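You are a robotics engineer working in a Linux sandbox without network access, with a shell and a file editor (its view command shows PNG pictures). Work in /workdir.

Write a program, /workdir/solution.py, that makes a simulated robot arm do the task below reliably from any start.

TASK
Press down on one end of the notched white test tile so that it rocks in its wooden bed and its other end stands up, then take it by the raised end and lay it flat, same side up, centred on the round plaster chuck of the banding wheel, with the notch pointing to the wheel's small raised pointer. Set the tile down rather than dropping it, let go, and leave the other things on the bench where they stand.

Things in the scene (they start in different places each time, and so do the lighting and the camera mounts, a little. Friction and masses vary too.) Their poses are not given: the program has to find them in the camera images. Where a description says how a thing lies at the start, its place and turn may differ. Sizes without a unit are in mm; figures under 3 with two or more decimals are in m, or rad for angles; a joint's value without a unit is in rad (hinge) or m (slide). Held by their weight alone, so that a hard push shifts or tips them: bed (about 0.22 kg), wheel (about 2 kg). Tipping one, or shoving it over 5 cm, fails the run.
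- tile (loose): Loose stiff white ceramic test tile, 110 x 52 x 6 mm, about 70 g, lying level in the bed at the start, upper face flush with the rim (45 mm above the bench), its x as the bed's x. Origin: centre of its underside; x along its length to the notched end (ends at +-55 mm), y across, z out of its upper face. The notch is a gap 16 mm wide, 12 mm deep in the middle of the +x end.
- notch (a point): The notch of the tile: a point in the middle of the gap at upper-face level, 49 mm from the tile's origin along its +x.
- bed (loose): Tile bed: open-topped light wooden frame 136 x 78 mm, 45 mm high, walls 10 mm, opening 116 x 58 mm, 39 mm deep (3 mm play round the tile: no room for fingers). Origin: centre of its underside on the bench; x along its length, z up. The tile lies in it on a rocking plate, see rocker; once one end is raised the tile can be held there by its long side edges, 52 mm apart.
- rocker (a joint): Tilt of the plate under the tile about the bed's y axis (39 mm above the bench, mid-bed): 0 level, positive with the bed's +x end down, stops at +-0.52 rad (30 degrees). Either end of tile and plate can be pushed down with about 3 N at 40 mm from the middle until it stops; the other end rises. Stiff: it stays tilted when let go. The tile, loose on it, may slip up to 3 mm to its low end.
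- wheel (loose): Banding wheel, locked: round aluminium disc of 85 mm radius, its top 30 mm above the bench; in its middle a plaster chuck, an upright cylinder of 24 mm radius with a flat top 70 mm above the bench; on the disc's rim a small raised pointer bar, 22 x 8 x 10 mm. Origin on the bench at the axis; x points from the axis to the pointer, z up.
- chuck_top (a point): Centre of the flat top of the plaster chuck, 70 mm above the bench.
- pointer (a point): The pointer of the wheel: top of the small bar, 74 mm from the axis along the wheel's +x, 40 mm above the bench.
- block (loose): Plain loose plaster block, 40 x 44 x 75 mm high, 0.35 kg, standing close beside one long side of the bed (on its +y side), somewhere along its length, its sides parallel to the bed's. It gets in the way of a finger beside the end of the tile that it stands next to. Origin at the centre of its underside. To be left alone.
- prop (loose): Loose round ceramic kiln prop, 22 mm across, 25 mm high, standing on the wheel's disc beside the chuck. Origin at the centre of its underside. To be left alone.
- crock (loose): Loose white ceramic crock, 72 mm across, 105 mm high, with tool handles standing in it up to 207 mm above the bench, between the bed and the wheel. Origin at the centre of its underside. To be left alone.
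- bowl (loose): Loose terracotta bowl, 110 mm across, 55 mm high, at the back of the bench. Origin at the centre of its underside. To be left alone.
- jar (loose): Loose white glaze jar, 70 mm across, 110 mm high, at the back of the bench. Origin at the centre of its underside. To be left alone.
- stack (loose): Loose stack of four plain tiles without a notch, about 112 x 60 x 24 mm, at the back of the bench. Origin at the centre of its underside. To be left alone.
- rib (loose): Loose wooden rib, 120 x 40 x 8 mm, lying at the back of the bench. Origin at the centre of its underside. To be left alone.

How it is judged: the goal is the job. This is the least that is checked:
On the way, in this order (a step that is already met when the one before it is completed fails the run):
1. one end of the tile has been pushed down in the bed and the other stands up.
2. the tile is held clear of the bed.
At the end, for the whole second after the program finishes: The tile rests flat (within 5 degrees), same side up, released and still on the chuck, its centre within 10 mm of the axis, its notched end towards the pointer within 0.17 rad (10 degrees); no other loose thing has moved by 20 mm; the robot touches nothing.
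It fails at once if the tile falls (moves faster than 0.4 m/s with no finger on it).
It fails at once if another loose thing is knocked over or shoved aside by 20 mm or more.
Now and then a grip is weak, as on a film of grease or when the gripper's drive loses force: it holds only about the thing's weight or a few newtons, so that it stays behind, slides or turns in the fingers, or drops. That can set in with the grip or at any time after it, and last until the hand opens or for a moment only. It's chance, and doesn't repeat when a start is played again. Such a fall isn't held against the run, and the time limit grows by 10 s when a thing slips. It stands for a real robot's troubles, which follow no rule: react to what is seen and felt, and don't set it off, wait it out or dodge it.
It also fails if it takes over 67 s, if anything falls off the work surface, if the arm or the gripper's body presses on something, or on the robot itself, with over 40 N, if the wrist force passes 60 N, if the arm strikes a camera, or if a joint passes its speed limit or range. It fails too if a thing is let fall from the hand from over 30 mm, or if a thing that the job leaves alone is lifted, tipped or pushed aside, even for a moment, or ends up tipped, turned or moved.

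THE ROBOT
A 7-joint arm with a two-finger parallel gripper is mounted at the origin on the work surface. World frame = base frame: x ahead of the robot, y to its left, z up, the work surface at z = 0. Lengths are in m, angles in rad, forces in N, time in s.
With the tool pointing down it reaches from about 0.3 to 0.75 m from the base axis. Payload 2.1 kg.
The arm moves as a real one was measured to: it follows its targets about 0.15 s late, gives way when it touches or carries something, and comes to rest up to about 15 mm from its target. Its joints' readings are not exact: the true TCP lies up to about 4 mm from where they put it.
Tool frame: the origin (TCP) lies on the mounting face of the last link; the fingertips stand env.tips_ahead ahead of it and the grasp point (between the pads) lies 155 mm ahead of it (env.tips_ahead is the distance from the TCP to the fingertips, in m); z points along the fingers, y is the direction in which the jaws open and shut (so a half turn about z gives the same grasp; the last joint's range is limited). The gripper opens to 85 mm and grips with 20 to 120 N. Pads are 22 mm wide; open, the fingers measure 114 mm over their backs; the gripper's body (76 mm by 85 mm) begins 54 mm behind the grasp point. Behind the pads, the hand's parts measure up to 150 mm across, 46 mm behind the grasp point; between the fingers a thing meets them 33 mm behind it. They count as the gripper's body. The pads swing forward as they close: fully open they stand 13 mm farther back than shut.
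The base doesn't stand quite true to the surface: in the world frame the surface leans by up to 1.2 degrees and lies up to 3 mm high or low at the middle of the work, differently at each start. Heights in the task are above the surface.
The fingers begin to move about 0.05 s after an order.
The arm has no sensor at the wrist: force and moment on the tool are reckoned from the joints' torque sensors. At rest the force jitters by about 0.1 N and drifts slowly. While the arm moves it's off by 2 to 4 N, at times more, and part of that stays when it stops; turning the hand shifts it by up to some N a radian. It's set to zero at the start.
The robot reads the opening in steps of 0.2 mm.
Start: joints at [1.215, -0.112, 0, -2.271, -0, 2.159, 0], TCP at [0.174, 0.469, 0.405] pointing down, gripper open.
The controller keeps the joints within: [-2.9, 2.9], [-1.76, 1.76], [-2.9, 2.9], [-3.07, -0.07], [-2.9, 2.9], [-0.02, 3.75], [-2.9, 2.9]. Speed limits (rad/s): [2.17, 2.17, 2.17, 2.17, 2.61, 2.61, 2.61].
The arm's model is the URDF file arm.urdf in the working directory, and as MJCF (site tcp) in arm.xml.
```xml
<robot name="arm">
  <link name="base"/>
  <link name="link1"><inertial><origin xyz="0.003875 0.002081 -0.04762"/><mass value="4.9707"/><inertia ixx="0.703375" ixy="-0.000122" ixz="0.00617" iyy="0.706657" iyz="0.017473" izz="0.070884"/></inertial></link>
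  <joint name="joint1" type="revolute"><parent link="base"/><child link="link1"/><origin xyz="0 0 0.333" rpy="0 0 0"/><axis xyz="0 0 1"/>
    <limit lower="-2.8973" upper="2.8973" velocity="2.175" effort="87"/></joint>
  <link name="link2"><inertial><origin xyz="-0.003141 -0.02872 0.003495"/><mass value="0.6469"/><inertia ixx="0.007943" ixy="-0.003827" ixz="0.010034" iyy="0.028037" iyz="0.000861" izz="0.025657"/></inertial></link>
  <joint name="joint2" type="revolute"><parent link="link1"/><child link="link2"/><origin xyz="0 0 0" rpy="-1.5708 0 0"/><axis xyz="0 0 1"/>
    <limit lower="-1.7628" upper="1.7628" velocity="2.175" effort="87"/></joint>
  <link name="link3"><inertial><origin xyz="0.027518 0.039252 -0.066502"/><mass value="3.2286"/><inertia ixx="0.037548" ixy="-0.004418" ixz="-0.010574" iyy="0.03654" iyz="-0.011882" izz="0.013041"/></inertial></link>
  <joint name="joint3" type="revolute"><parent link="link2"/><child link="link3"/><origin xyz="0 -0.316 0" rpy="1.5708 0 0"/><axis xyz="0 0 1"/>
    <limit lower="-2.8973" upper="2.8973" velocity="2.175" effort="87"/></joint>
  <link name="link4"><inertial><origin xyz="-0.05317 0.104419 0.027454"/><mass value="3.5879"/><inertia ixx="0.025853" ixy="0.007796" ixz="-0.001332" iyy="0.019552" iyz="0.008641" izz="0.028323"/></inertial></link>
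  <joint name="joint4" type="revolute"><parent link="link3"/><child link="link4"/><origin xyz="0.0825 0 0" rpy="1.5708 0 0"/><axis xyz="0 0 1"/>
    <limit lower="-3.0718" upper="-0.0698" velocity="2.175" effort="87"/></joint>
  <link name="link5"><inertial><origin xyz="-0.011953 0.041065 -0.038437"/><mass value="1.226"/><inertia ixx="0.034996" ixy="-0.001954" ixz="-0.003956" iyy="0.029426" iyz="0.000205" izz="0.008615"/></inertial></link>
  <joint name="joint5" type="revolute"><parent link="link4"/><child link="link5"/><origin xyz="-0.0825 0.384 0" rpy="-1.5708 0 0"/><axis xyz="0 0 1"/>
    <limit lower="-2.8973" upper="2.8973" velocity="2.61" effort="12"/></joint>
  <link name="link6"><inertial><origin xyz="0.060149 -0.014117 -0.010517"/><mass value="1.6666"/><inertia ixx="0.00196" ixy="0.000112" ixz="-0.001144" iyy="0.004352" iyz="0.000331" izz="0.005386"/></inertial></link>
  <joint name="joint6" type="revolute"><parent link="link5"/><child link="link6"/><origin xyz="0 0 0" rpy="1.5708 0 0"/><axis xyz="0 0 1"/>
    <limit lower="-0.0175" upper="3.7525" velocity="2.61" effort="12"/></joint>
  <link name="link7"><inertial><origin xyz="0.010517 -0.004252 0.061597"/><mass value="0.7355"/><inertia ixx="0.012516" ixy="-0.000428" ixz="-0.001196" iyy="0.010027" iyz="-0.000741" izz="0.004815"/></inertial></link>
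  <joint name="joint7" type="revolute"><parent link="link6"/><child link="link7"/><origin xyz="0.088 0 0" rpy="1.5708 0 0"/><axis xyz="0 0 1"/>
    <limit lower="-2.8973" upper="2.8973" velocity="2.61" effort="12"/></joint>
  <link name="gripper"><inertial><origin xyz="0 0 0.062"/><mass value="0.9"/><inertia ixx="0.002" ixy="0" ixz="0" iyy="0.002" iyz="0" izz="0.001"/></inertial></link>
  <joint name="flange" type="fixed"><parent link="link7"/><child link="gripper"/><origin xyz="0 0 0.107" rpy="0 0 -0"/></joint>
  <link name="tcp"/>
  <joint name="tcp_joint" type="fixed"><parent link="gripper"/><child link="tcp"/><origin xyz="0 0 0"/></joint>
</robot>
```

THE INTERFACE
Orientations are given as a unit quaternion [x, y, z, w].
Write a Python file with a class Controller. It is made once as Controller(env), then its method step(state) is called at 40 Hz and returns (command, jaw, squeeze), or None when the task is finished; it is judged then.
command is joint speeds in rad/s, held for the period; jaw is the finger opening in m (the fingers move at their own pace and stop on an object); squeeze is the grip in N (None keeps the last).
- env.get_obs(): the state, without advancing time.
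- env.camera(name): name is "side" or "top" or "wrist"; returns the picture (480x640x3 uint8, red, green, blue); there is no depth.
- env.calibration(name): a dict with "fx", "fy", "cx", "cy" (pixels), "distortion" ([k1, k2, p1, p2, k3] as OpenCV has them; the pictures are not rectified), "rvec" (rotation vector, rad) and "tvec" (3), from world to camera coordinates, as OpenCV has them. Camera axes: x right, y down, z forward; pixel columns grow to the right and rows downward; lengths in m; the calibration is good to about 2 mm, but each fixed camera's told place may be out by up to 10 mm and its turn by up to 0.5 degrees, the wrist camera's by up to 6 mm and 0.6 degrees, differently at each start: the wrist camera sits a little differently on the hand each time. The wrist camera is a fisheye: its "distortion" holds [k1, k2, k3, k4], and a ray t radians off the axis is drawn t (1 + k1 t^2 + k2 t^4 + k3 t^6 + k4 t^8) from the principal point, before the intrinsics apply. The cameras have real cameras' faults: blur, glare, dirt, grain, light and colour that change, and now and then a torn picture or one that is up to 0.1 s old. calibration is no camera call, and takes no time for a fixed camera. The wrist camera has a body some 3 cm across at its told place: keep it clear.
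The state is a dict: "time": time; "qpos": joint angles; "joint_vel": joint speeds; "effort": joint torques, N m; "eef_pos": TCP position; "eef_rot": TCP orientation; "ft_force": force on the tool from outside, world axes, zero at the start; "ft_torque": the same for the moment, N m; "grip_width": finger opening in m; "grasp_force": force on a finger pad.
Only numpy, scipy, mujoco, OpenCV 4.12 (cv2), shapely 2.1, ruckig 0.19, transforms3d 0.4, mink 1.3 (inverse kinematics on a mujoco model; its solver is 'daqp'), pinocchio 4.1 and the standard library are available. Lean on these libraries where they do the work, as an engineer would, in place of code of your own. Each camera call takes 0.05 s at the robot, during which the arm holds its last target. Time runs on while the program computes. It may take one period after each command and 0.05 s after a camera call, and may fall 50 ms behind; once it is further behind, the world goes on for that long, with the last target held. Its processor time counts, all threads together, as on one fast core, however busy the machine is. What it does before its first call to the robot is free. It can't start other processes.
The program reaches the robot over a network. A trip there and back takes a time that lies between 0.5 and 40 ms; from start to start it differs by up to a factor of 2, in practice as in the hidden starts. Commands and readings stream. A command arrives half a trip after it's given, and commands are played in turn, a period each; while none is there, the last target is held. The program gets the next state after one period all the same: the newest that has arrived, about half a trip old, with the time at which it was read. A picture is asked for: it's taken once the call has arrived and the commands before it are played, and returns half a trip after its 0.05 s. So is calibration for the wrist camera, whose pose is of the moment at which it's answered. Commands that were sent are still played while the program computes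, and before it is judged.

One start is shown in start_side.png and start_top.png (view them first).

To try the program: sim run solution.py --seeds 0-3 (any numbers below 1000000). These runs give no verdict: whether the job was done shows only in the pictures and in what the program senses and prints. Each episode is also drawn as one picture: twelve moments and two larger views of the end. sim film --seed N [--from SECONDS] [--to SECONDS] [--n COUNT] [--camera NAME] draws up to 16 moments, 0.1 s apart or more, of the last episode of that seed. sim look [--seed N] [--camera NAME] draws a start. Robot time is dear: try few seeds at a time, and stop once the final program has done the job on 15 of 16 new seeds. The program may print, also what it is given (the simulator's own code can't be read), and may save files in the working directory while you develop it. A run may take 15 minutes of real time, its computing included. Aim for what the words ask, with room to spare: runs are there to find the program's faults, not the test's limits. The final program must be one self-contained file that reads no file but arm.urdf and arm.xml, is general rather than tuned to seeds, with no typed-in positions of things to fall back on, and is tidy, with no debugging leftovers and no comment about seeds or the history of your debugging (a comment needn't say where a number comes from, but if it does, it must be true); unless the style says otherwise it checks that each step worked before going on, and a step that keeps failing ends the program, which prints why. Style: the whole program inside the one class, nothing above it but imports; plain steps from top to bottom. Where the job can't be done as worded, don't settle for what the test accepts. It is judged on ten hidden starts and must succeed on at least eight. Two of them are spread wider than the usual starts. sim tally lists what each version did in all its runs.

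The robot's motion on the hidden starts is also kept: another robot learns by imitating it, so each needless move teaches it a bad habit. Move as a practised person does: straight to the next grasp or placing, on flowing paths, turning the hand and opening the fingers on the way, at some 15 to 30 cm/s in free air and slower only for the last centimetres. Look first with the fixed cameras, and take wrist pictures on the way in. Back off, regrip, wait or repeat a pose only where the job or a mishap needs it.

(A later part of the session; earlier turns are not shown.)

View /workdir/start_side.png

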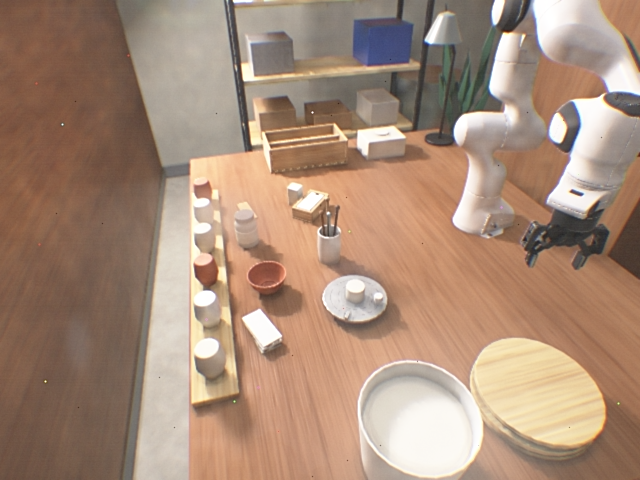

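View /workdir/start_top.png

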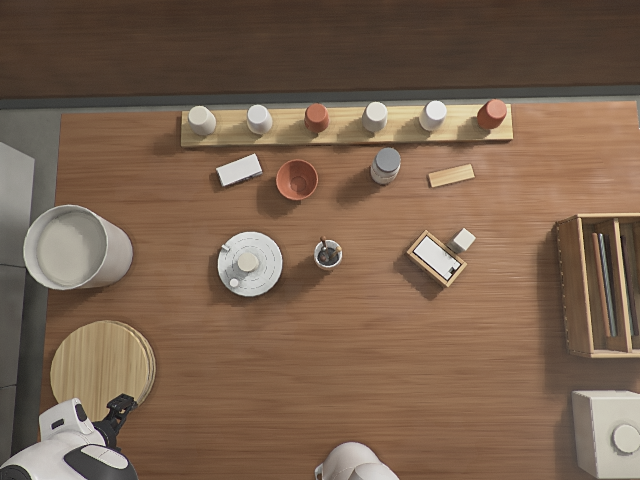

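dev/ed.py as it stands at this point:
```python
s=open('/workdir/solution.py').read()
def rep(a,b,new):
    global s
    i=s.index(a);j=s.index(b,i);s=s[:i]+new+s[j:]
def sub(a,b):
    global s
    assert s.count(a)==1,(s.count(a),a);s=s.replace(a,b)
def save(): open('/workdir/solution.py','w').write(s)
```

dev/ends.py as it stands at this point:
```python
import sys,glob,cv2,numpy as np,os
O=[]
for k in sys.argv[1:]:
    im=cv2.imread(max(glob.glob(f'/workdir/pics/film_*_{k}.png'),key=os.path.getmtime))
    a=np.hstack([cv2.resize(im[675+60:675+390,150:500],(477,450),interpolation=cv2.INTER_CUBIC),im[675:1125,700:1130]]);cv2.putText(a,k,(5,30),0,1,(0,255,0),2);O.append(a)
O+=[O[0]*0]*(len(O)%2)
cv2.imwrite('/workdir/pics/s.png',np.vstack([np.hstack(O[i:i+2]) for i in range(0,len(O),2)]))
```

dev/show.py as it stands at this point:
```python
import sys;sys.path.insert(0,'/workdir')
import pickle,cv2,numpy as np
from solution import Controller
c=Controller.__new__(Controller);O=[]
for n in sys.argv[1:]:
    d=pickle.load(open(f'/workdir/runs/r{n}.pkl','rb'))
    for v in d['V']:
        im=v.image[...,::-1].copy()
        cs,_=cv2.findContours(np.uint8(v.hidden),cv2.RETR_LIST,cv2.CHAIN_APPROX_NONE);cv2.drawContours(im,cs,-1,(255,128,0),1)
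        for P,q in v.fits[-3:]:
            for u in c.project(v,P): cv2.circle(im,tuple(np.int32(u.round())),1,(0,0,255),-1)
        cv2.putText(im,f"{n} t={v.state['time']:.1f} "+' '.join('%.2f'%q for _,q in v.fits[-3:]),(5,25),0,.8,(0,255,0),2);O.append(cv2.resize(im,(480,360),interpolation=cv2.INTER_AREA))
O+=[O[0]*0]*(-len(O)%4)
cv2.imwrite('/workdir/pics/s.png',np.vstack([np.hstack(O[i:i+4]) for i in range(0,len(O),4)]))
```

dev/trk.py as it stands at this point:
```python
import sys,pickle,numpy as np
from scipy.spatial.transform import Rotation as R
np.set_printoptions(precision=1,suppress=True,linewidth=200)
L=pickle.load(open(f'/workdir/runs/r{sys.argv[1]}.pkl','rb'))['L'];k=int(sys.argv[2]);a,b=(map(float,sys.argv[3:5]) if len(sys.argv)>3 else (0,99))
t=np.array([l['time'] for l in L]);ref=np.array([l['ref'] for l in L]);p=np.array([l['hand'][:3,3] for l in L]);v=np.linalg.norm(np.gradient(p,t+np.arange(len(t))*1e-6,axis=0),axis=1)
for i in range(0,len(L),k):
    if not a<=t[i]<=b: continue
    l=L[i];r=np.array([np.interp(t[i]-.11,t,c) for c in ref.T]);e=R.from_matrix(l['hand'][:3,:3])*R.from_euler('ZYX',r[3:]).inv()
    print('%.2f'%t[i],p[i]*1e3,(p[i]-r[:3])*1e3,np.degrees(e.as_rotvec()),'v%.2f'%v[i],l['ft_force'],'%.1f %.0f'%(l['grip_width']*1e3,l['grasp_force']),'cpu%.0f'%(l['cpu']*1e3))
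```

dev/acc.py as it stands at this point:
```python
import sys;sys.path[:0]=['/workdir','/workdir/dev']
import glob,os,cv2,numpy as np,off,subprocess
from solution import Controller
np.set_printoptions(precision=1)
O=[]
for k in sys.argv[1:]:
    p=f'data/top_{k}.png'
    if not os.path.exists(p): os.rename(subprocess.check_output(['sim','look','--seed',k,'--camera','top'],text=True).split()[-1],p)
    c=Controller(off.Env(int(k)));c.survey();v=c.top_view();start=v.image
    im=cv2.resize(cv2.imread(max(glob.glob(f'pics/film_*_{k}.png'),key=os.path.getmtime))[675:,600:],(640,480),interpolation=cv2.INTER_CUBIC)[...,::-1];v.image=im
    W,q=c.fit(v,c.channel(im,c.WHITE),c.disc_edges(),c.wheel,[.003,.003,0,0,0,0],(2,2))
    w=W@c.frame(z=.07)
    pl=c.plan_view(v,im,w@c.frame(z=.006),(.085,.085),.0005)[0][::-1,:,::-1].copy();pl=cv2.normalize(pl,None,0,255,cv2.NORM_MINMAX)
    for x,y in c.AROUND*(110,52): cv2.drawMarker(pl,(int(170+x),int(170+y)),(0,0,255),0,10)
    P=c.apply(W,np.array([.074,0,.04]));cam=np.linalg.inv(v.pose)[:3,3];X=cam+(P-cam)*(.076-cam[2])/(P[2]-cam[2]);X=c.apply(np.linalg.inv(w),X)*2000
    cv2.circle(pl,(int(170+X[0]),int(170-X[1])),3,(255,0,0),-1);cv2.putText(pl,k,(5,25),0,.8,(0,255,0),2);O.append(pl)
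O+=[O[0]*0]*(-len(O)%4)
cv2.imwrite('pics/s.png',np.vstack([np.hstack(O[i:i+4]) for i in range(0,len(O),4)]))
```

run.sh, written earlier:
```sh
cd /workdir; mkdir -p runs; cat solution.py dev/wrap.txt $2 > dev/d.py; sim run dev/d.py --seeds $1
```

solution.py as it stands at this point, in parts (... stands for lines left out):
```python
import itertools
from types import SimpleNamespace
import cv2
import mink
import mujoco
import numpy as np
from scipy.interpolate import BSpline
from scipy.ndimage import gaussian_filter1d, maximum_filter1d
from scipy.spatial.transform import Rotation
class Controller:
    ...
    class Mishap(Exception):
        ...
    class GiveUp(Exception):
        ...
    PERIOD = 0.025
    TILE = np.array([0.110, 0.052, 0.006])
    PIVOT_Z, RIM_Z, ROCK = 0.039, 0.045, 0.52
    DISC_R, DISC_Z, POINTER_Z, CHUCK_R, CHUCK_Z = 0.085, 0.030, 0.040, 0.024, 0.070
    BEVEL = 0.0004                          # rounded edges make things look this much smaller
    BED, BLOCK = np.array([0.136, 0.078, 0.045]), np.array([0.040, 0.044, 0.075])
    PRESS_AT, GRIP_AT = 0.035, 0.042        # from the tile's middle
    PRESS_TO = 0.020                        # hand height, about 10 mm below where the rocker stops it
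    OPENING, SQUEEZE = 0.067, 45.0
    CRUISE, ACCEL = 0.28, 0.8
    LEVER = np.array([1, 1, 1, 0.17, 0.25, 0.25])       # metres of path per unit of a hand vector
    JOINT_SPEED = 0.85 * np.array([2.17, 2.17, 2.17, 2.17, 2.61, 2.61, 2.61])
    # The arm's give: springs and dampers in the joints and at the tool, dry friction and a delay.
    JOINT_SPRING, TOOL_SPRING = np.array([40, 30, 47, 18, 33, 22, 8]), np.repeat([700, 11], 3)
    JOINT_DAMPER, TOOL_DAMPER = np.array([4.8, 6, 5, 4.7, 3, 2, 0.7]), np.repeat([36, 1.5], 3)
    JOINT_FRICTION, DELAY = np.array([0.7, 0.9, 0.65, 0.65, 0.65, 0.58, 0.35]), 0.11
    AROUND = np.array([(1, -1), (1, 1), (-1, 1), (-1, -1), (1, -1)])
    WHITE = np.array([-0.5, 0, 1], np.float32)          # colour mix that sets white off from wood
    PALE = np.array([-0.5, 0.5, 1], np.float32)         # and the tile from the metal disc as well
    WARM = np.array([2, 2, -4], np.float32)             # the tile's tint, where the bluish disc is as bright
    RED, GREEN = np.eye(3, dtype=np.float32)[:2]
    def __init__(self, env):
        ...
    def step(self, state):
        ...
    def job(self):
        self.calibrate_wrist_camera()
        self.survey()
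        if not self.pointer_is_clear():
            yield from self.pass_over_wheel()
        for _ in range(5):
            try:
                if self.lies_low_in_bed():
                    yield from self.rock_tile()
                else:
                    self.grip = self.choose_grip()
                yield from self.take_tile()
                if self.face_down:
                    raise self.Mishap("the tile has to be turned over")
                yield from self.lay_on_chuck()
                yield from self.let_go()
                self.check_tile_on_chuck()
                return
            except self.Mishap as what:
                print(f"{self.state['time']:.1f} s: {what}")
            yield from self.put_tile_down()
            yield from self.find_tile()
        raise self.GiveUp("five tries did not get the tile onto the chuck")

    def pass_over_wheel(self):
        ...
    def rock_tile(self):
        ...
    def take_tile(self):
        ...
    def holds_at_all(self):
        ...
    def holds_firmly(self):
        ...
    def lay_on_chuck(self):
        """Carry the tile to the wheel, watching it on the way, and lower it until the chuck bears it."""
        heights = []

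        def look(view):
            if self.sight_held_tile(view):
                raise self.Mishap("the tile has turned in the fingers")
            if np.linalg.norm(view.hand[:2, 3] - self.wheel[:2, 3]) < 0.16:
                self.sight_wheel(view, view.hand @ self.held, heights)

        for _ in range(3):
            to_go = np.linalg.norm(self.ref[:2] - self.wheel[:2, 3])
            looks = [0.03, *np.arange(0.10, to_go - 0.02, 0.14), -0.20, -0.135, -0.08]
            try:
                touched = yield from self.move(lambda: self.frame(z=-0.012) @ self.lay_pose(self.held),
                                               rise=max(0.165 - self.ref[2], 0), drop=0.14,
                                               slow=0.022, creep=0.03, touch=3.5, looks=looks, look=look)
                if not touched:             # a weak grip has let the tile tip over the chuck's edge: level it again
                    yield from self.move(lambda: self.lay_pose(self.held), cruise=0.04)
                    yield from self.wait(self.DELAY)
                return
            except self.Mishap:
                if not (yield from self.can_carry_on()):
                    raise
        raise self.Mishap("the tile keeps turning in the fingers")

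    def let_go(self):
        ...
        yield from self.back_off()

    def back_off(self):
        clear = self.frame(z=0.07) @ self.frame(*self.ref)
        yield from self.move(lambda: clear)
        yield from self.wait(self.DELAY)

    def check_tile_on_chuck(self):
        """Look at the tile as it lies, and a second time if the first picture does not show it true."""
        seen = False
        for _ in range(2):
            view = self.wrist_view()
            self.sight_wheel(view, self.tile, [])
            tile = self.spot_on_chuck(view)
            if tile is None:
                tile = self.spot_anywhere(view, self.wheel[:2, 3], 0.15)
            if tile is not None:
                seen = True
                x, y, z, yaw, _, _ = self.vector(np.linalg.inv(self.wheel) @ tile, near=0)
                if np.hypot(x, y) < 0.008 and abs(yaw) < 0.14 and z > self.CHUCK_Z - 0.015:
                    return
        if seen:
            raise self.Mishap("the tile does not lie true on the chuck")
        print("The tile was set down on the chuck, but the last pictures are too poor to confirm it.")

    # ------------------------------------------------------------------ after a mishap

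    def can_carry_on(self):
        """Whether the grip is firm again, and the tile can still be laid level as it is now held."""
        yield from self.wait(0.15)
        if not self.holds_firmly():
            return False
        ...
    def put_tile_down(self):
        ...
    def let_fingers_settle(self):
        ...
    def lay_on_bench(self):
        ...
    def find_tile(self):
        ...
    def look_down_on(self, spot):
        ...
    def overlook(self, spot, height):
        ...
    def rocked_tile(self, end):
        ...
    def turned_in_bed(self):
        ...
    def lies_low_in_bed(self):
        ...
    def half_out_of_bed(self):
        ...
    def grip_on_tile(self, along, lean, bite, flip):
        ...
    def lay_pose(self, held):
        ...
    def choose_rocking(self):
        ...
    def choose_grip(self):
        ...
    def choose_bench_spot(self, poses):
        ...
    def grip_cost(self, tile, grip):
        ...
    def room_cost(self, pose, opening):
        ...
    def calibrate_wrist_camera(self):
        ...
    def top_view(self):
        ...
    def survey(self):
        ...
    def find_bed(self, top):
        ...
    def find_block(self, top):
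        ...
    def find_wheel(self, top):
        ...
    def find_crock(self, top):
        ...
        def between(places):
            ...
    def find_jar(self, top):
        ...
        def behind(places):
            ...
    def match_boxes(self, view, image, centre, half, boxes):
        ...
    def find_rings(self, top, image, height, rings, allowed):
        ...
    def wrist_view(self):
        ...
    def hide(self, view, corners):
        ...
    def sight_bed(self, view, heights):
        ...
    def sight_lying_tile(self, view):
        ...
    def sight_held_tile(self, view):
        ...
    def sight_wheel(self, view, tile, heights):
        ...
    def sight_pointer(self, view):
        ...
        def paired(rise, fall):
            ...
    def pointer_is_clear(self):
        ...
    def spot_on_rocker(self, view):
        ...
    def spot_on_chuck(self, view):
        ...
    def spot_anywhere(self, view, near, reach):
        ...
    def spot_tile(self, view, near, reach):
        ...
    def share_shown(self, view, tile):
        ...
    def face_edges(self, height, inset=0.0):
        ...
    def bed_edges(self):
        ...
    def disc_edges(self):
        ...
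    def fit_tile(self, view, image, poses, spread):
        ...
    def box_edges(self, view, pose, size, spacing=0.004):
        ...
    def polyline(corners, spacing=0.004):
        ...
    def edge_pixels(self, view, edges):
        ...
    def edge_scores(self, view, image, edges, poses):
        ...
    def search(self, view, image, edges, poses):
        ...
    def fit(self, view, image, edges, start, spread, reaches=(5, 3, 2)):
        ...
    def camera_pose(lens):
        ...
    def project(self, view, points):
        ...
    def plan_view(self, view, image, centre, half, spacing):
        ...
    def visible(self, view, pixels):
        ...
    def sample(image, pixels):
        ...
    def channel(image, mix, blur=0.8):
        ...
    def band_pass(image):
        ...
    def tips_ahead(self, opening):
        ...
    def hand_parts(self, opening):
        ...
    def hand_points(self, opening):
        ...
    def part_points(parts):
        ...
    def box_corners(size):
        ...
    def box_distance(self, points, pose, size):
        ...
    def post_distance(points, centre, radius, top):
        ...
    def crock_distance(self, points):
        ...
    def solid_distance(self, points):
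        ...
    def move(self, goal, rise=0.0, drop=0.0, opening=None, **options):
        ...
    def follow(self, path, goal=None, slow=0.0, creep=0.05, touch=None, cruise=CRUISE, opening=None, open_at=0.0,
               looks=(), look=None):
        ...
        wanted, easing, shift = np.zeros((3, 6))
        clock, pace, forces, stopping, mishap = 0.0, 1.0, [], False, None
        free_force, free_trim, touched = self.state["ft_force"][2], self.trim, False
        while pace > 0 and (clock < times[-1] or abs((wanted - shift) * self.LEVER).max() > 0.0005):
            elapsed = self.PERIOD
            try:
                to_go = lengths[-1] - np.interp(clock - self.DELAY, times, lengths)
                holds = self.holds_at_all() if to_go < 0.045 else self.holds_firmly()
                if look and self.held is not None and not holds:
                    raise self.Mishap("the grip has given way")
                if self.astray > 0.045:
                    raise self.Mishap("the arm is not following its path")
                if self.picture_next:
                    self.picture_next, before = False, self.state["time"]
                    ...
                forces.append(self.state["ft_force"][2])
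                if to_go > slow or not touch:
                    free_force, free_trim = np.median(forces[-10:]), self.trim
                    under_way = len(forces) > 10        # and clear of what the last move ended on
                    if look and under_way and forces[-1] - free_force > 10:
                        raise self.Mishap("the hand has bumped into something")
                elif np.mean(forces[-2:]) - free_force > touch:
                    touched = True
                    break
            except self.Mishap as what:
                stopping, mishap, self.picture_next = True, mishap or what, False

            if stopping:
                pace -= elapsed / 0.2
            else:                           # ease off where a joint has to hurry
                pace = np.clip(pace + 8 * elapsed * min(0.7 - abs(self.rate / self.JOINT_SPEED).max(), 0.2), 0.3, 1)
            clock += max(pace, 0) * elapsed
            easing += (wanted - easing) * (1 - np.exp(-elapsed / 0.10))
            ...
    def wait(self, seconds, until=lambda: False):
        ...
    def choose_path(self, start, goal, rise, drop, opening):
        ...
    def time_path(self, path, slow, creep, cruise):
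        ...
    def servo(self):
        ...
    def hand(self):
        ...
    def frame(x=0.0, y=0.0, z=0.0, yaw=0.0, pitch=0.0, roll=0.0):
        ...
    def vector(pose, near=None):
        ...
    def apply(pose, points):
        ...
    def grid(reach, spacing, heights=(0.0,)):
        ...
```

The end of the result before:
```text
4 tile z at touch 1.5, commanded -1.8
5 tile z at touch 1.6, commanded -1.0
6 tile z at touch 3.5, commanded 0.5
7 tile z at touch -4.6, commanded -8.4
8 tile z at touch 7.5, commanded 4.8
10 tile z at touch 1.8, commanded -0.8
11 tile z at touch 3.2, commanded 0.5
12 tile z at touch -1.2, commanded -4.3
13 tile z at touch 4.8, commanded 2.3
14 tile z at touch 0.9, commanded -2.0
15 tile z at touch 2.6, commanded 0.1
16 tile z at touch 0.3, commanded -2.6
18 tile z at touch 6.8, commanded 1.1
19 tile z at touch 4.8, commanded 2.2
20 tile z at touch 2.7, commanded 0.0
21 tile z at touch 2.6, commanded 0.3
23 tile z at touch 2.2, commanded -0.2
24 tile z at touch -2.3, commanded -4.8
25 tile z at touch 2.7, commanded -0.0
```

```bash
cd /workdir && python - <<'E'
import sys;sys.path.insert(0,'dev')
from ed import rep,sub,save
rep("                touched = yield from self.move(lambda: self.frame(z=-0.012)","            except self.Mishap:\n                if not (yield","""                return (yield from self.move(lambda: self.frame(z=-self.OVERTRAVEL) @ self.lay_pose(self.held),
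                                             rise=max(0.165 - self.ref[2], 0), drop=0.132,
                                             slow=0.017, creep=0.03, touch=3.5, looks=looks, look=look))
""")
sub("-0.20, -0.135, -0.08]","-0.192, -0.127, -0.072]")
sub('''watching it on the way, and lower it until the chuck bears it."""''','''watching it on the way, and lower it; True if the chuck was felt."""''')
sub("    OPENING, SQUEEZE =","    OVERTRAVEL = 0.004                      # more would tip a weakly held tile off the chuck's edge\n    OPENING, SQUEEZE =")
sub("""                yield from self.lay_on_chuck()
                yield from self.let_go()
                self.check_tile_on_chuck()
""","""                felt = yield from self.lay_on_chuck()
                yield from self.let_go()
                self.check_tile_on_chuck(felt)
""")
sub("""            yield from self.find_tile()
        raise""","""            yield from self.find_tile()
            if self.lies_true(self.tile):
                return
        raise""")
rep("    def check_tile_on_chuck","    # ------------------------------------------------------------------ after a mishap",'''    def check_tile_on_chuck(self, felt):
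        """Look at the tile as it lies, and a second time if the first picture does not show it true."""
        seen = False
        for _ in range(2):
            view = self.wrist_view()
            self.sight_wheel(view, self.tile, [])
            tile = self.spot_on_chuck(view)
            if tile is None:
                tile = self.spot_anywhere(view, self.wheel[:2, 3], 0.15)
            if tile is not None and self.lies_true(tile):
                return
            seen = seen or tile is not None
        if seen or not felt:
            raise self.Mishap("the tile is not seen to lie true on the chuck")
        print("The tile was felt to land on the chuck, but the last pictures are too poor to confirm it.")

    def lies_true(self, tile):
        x, y, z, yaw, _, _ = self.vector(np.linalg.inv(self.wheel) @ tile, near=0)
        return np.hypot(x, y) < 0.008 and abs(yaw) < 0.14 and abs(z - self.CHUCK_Z) < 0.015 and not self.face_down

''')
sub("self.holds_at_all() if to_go < 0.045 else","self.holds_at_all() if to_go < 0.035 else")
sub("""                    touched = True
                    break
""","""                    touched = True
                    break
                elif look and self.held is not None and not self.holds_firmly() and to_go < 2 * self.OVERTRAVEL:
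                    break                   # a weak grip cannot feel the landing, so it does not press for it
""")
save()
E
sed -i 's/def check_tile_on_chuck(s):/def check_tile_on_chuck(s,f):/' dev/inj3.txt; sed -i 's/s.ref\[2\]-s.wheel\[2,3\]<.088/s.ref[2]-s.wheel[2,3]<.082/' dev/inj4.txt; cp dev/inj4.txt dev/inj5.txt; echo "    def holds_firmly(s): return s.holds_at_all()" >> dev/inj5.txt
sh dev/run.sh 214 dev/inj4.txt; sim tally | tail -2|head -1; sh dev/run.sh 215 dev/inj5.txt; sim tally | tail -2 | head -1; python dev/ends.py 214 215
```

View /workdir/pics/s.png

```text
seed 214: ran (30.65 s, 4.42 s of it while the program computed)
  peaks (forces smoothed over 0.04 s; joint_speed as a share of its limit): {'wrist_N': 17.71, 'joint_speed': 0.56}
  printed:
    12.2 s: the tile is not seen to lie true on the chuck
    log 28
seed 214 drawn, picture: /workdir/pics/film_48_214.png
1 run
version 19, dev/d.py: 1 runs, on seeds 214; peak wrist force 18 N, highest fall 0 mm, largest shift of a thing to be left alone 0 mm
seed 215: ran (18.46 s, 0.52 s of it while the program computed)
  peaks (forces smoothed over 0.04 s; joint_speed as a share of its limit): {'wrist_N': 16.3, 'joint_speed': 0.44}
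  printed:
    7.4 s: the tile has turned in the fingers
    log 29
seed 215 drawn, picture: /workdir/pics/film_49_215.png
1 run
version 20, dev/d.py: 1 runs, on seeds 215; peak wrist force 16 N, highest fall 1 mm, largest shift of a thing to be left alone 0 mm
```

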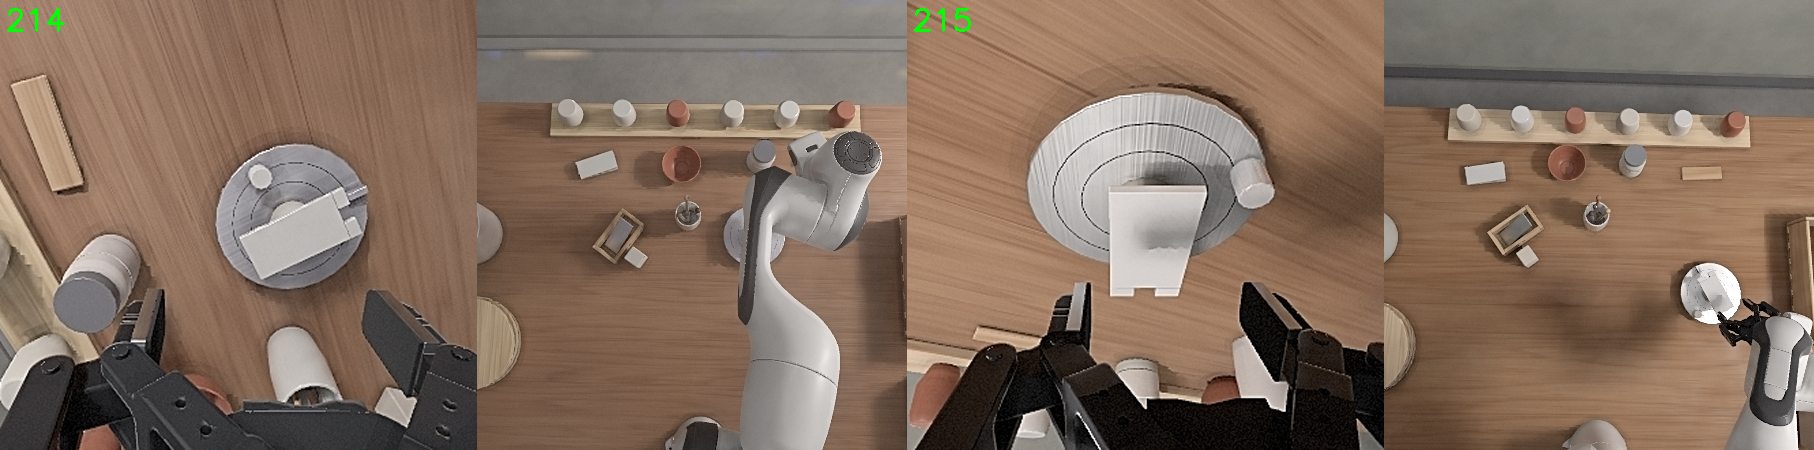

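```bash
cd /workdir && python dev/show.py 29; python dev/trk.py 29 3 6.4 8 | cut -c1-130; python dev/acc.py 215 >/dev/null 2>&1; cp pics/s.png pics/a.png; python dev/show.py 29
```

View /workdir/pics/s.png

View /workdir/pics/a.png

```text
6.45 [599.8 211.9  52.8] [-0.7 -0.   0.3] [-0.  0.  0.] v0.00 [-2.8 -3.3 -1.4] 63.5 0 cpu1
6.53 [599.8 211.9  52.8] [-0.7 -0.   0.3] [-0.  0.  0.] v0.01 [-3.  -3.4 -1.6] 52.7 0 cpu1
6.60 [600.2 212.1  53.4] [-0.2  0.2  0.8] [-0. -0.  0.] v0.00 [-2.6 -3.3 -1.4] 50.4 47 cpu0
6.67 [600.2 212.1  53.4] [-0.2  0.2  0.8] [-0. -0.  0.] v0.00 [-2.8 -3.2 -1.1] 50.4 47 cpu0
6.75 [600.2 212.1  53.4] [-0.2  0.2 -0. ] [-0. -0.  0.] v0.00 [-2.7 -2.8 -1.5] 50.4 47 cpu2
6.83 [600.6 212.5  54.5] [ 0.1  0.5 -2.1] [ 0.  -0.1  0. ] v0.03 [-3.5 -3.1 -3.2] 51.5 15 cpu1
6.90 [601.1 212.8  58.7] [ 0.6  0.8 -3.8] [ 0.1 -0.2  0. ] v0.08 [-3.4 -3.  -2.4] 51.9 3 cpu0
6.97 [601.6 212.7  66.5] [ 1.2  0.8 -3.9] [ 0.  -0.3 -0. ] v0.12 [-2.9 -2.6 -2.3] 50.8 0 cpu0
7.12 [602.6 212.8  88.3] [2.1 0.8 0.8] [ 0.1 -0.5 -0. ] v0.18 [-3.3 -0.7  0. ] 28.9 0 cpu1
7.19 [602.4 212.6 100.9] [2.  0.6 7.1] [ 0.  -0.5 -0. ] v0.13 [-2.6  0.5  2.3] 16.8 0 cpu0
7.27 [602.2 212.2 106. ] [1.7 0.3 9.4] [ 0.  -0.5 -0. ] v0.01 [-2.8 -0.2  2.4] 4.8 0 cpu0
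7.34 [601.2 211.7 103.1] [ 0.7 -0.2  6.4] [-0.1 -0.2 -0. ] v0.06 [-2.7 -0.1 -0.1] 0.0 0 cpu1
7.42 [599.7 211.1  98.7] [-0.7 -0.9  2.1] [-0.2  0.1 -0. ] v0.05 [-3.7  0.1 -0.8] 0.0 0 cpu2
7.49 [598.9 210.7  96.2] [-1.6 -1.2 -0.5] [-0.3  0.3 -0. ] v0.02 [-3.6  0.2 -0.7] 0.0 0 cpu0
7.57 [598.7 210.6  95.6] [-1.8 -1.3 -1.1] [-0.4  0.4 -0. ] v0.00 [-3.4  0.4 -0.8] 0.0 0 cpu1
7.64 [598.7 210.7  95.7] [-1.7 -1.3 -1.4] [-0.4  0.4 -0. ] v0.00 [-3.4  0.3 -0.6] 0.0 0 cpu0
7.72 [599.3 210.9  96.6] [-1.1 -1.  -2.8] [-0.3  0.3 -0. ] v0.04 [-3.4  0.4 -1.8] 0.0 0 cpu1
7.79 [601.2 212.1 101.4] [ 0.8  0.1 -4.2] [-0.  -0.1 -0. ] v0.11 [-3.   0.3 -2.7] 0.0 0 cpu0
7.87 [603.4 213.  111.8] [ 2.9  1.1 -4.4] [ 0.2 -0.4 -0. ] v0.18 [-3.8  0.2 -3.3] 0.0 0 cpu0
7.94 [604.6 213.3 127.3] [ 4.1  1.3 -3.2] [ 0.3 -0.5 -0. ] v0.23 [-3.4 -0.3 -1.5] 0.0 0 cpu0
```

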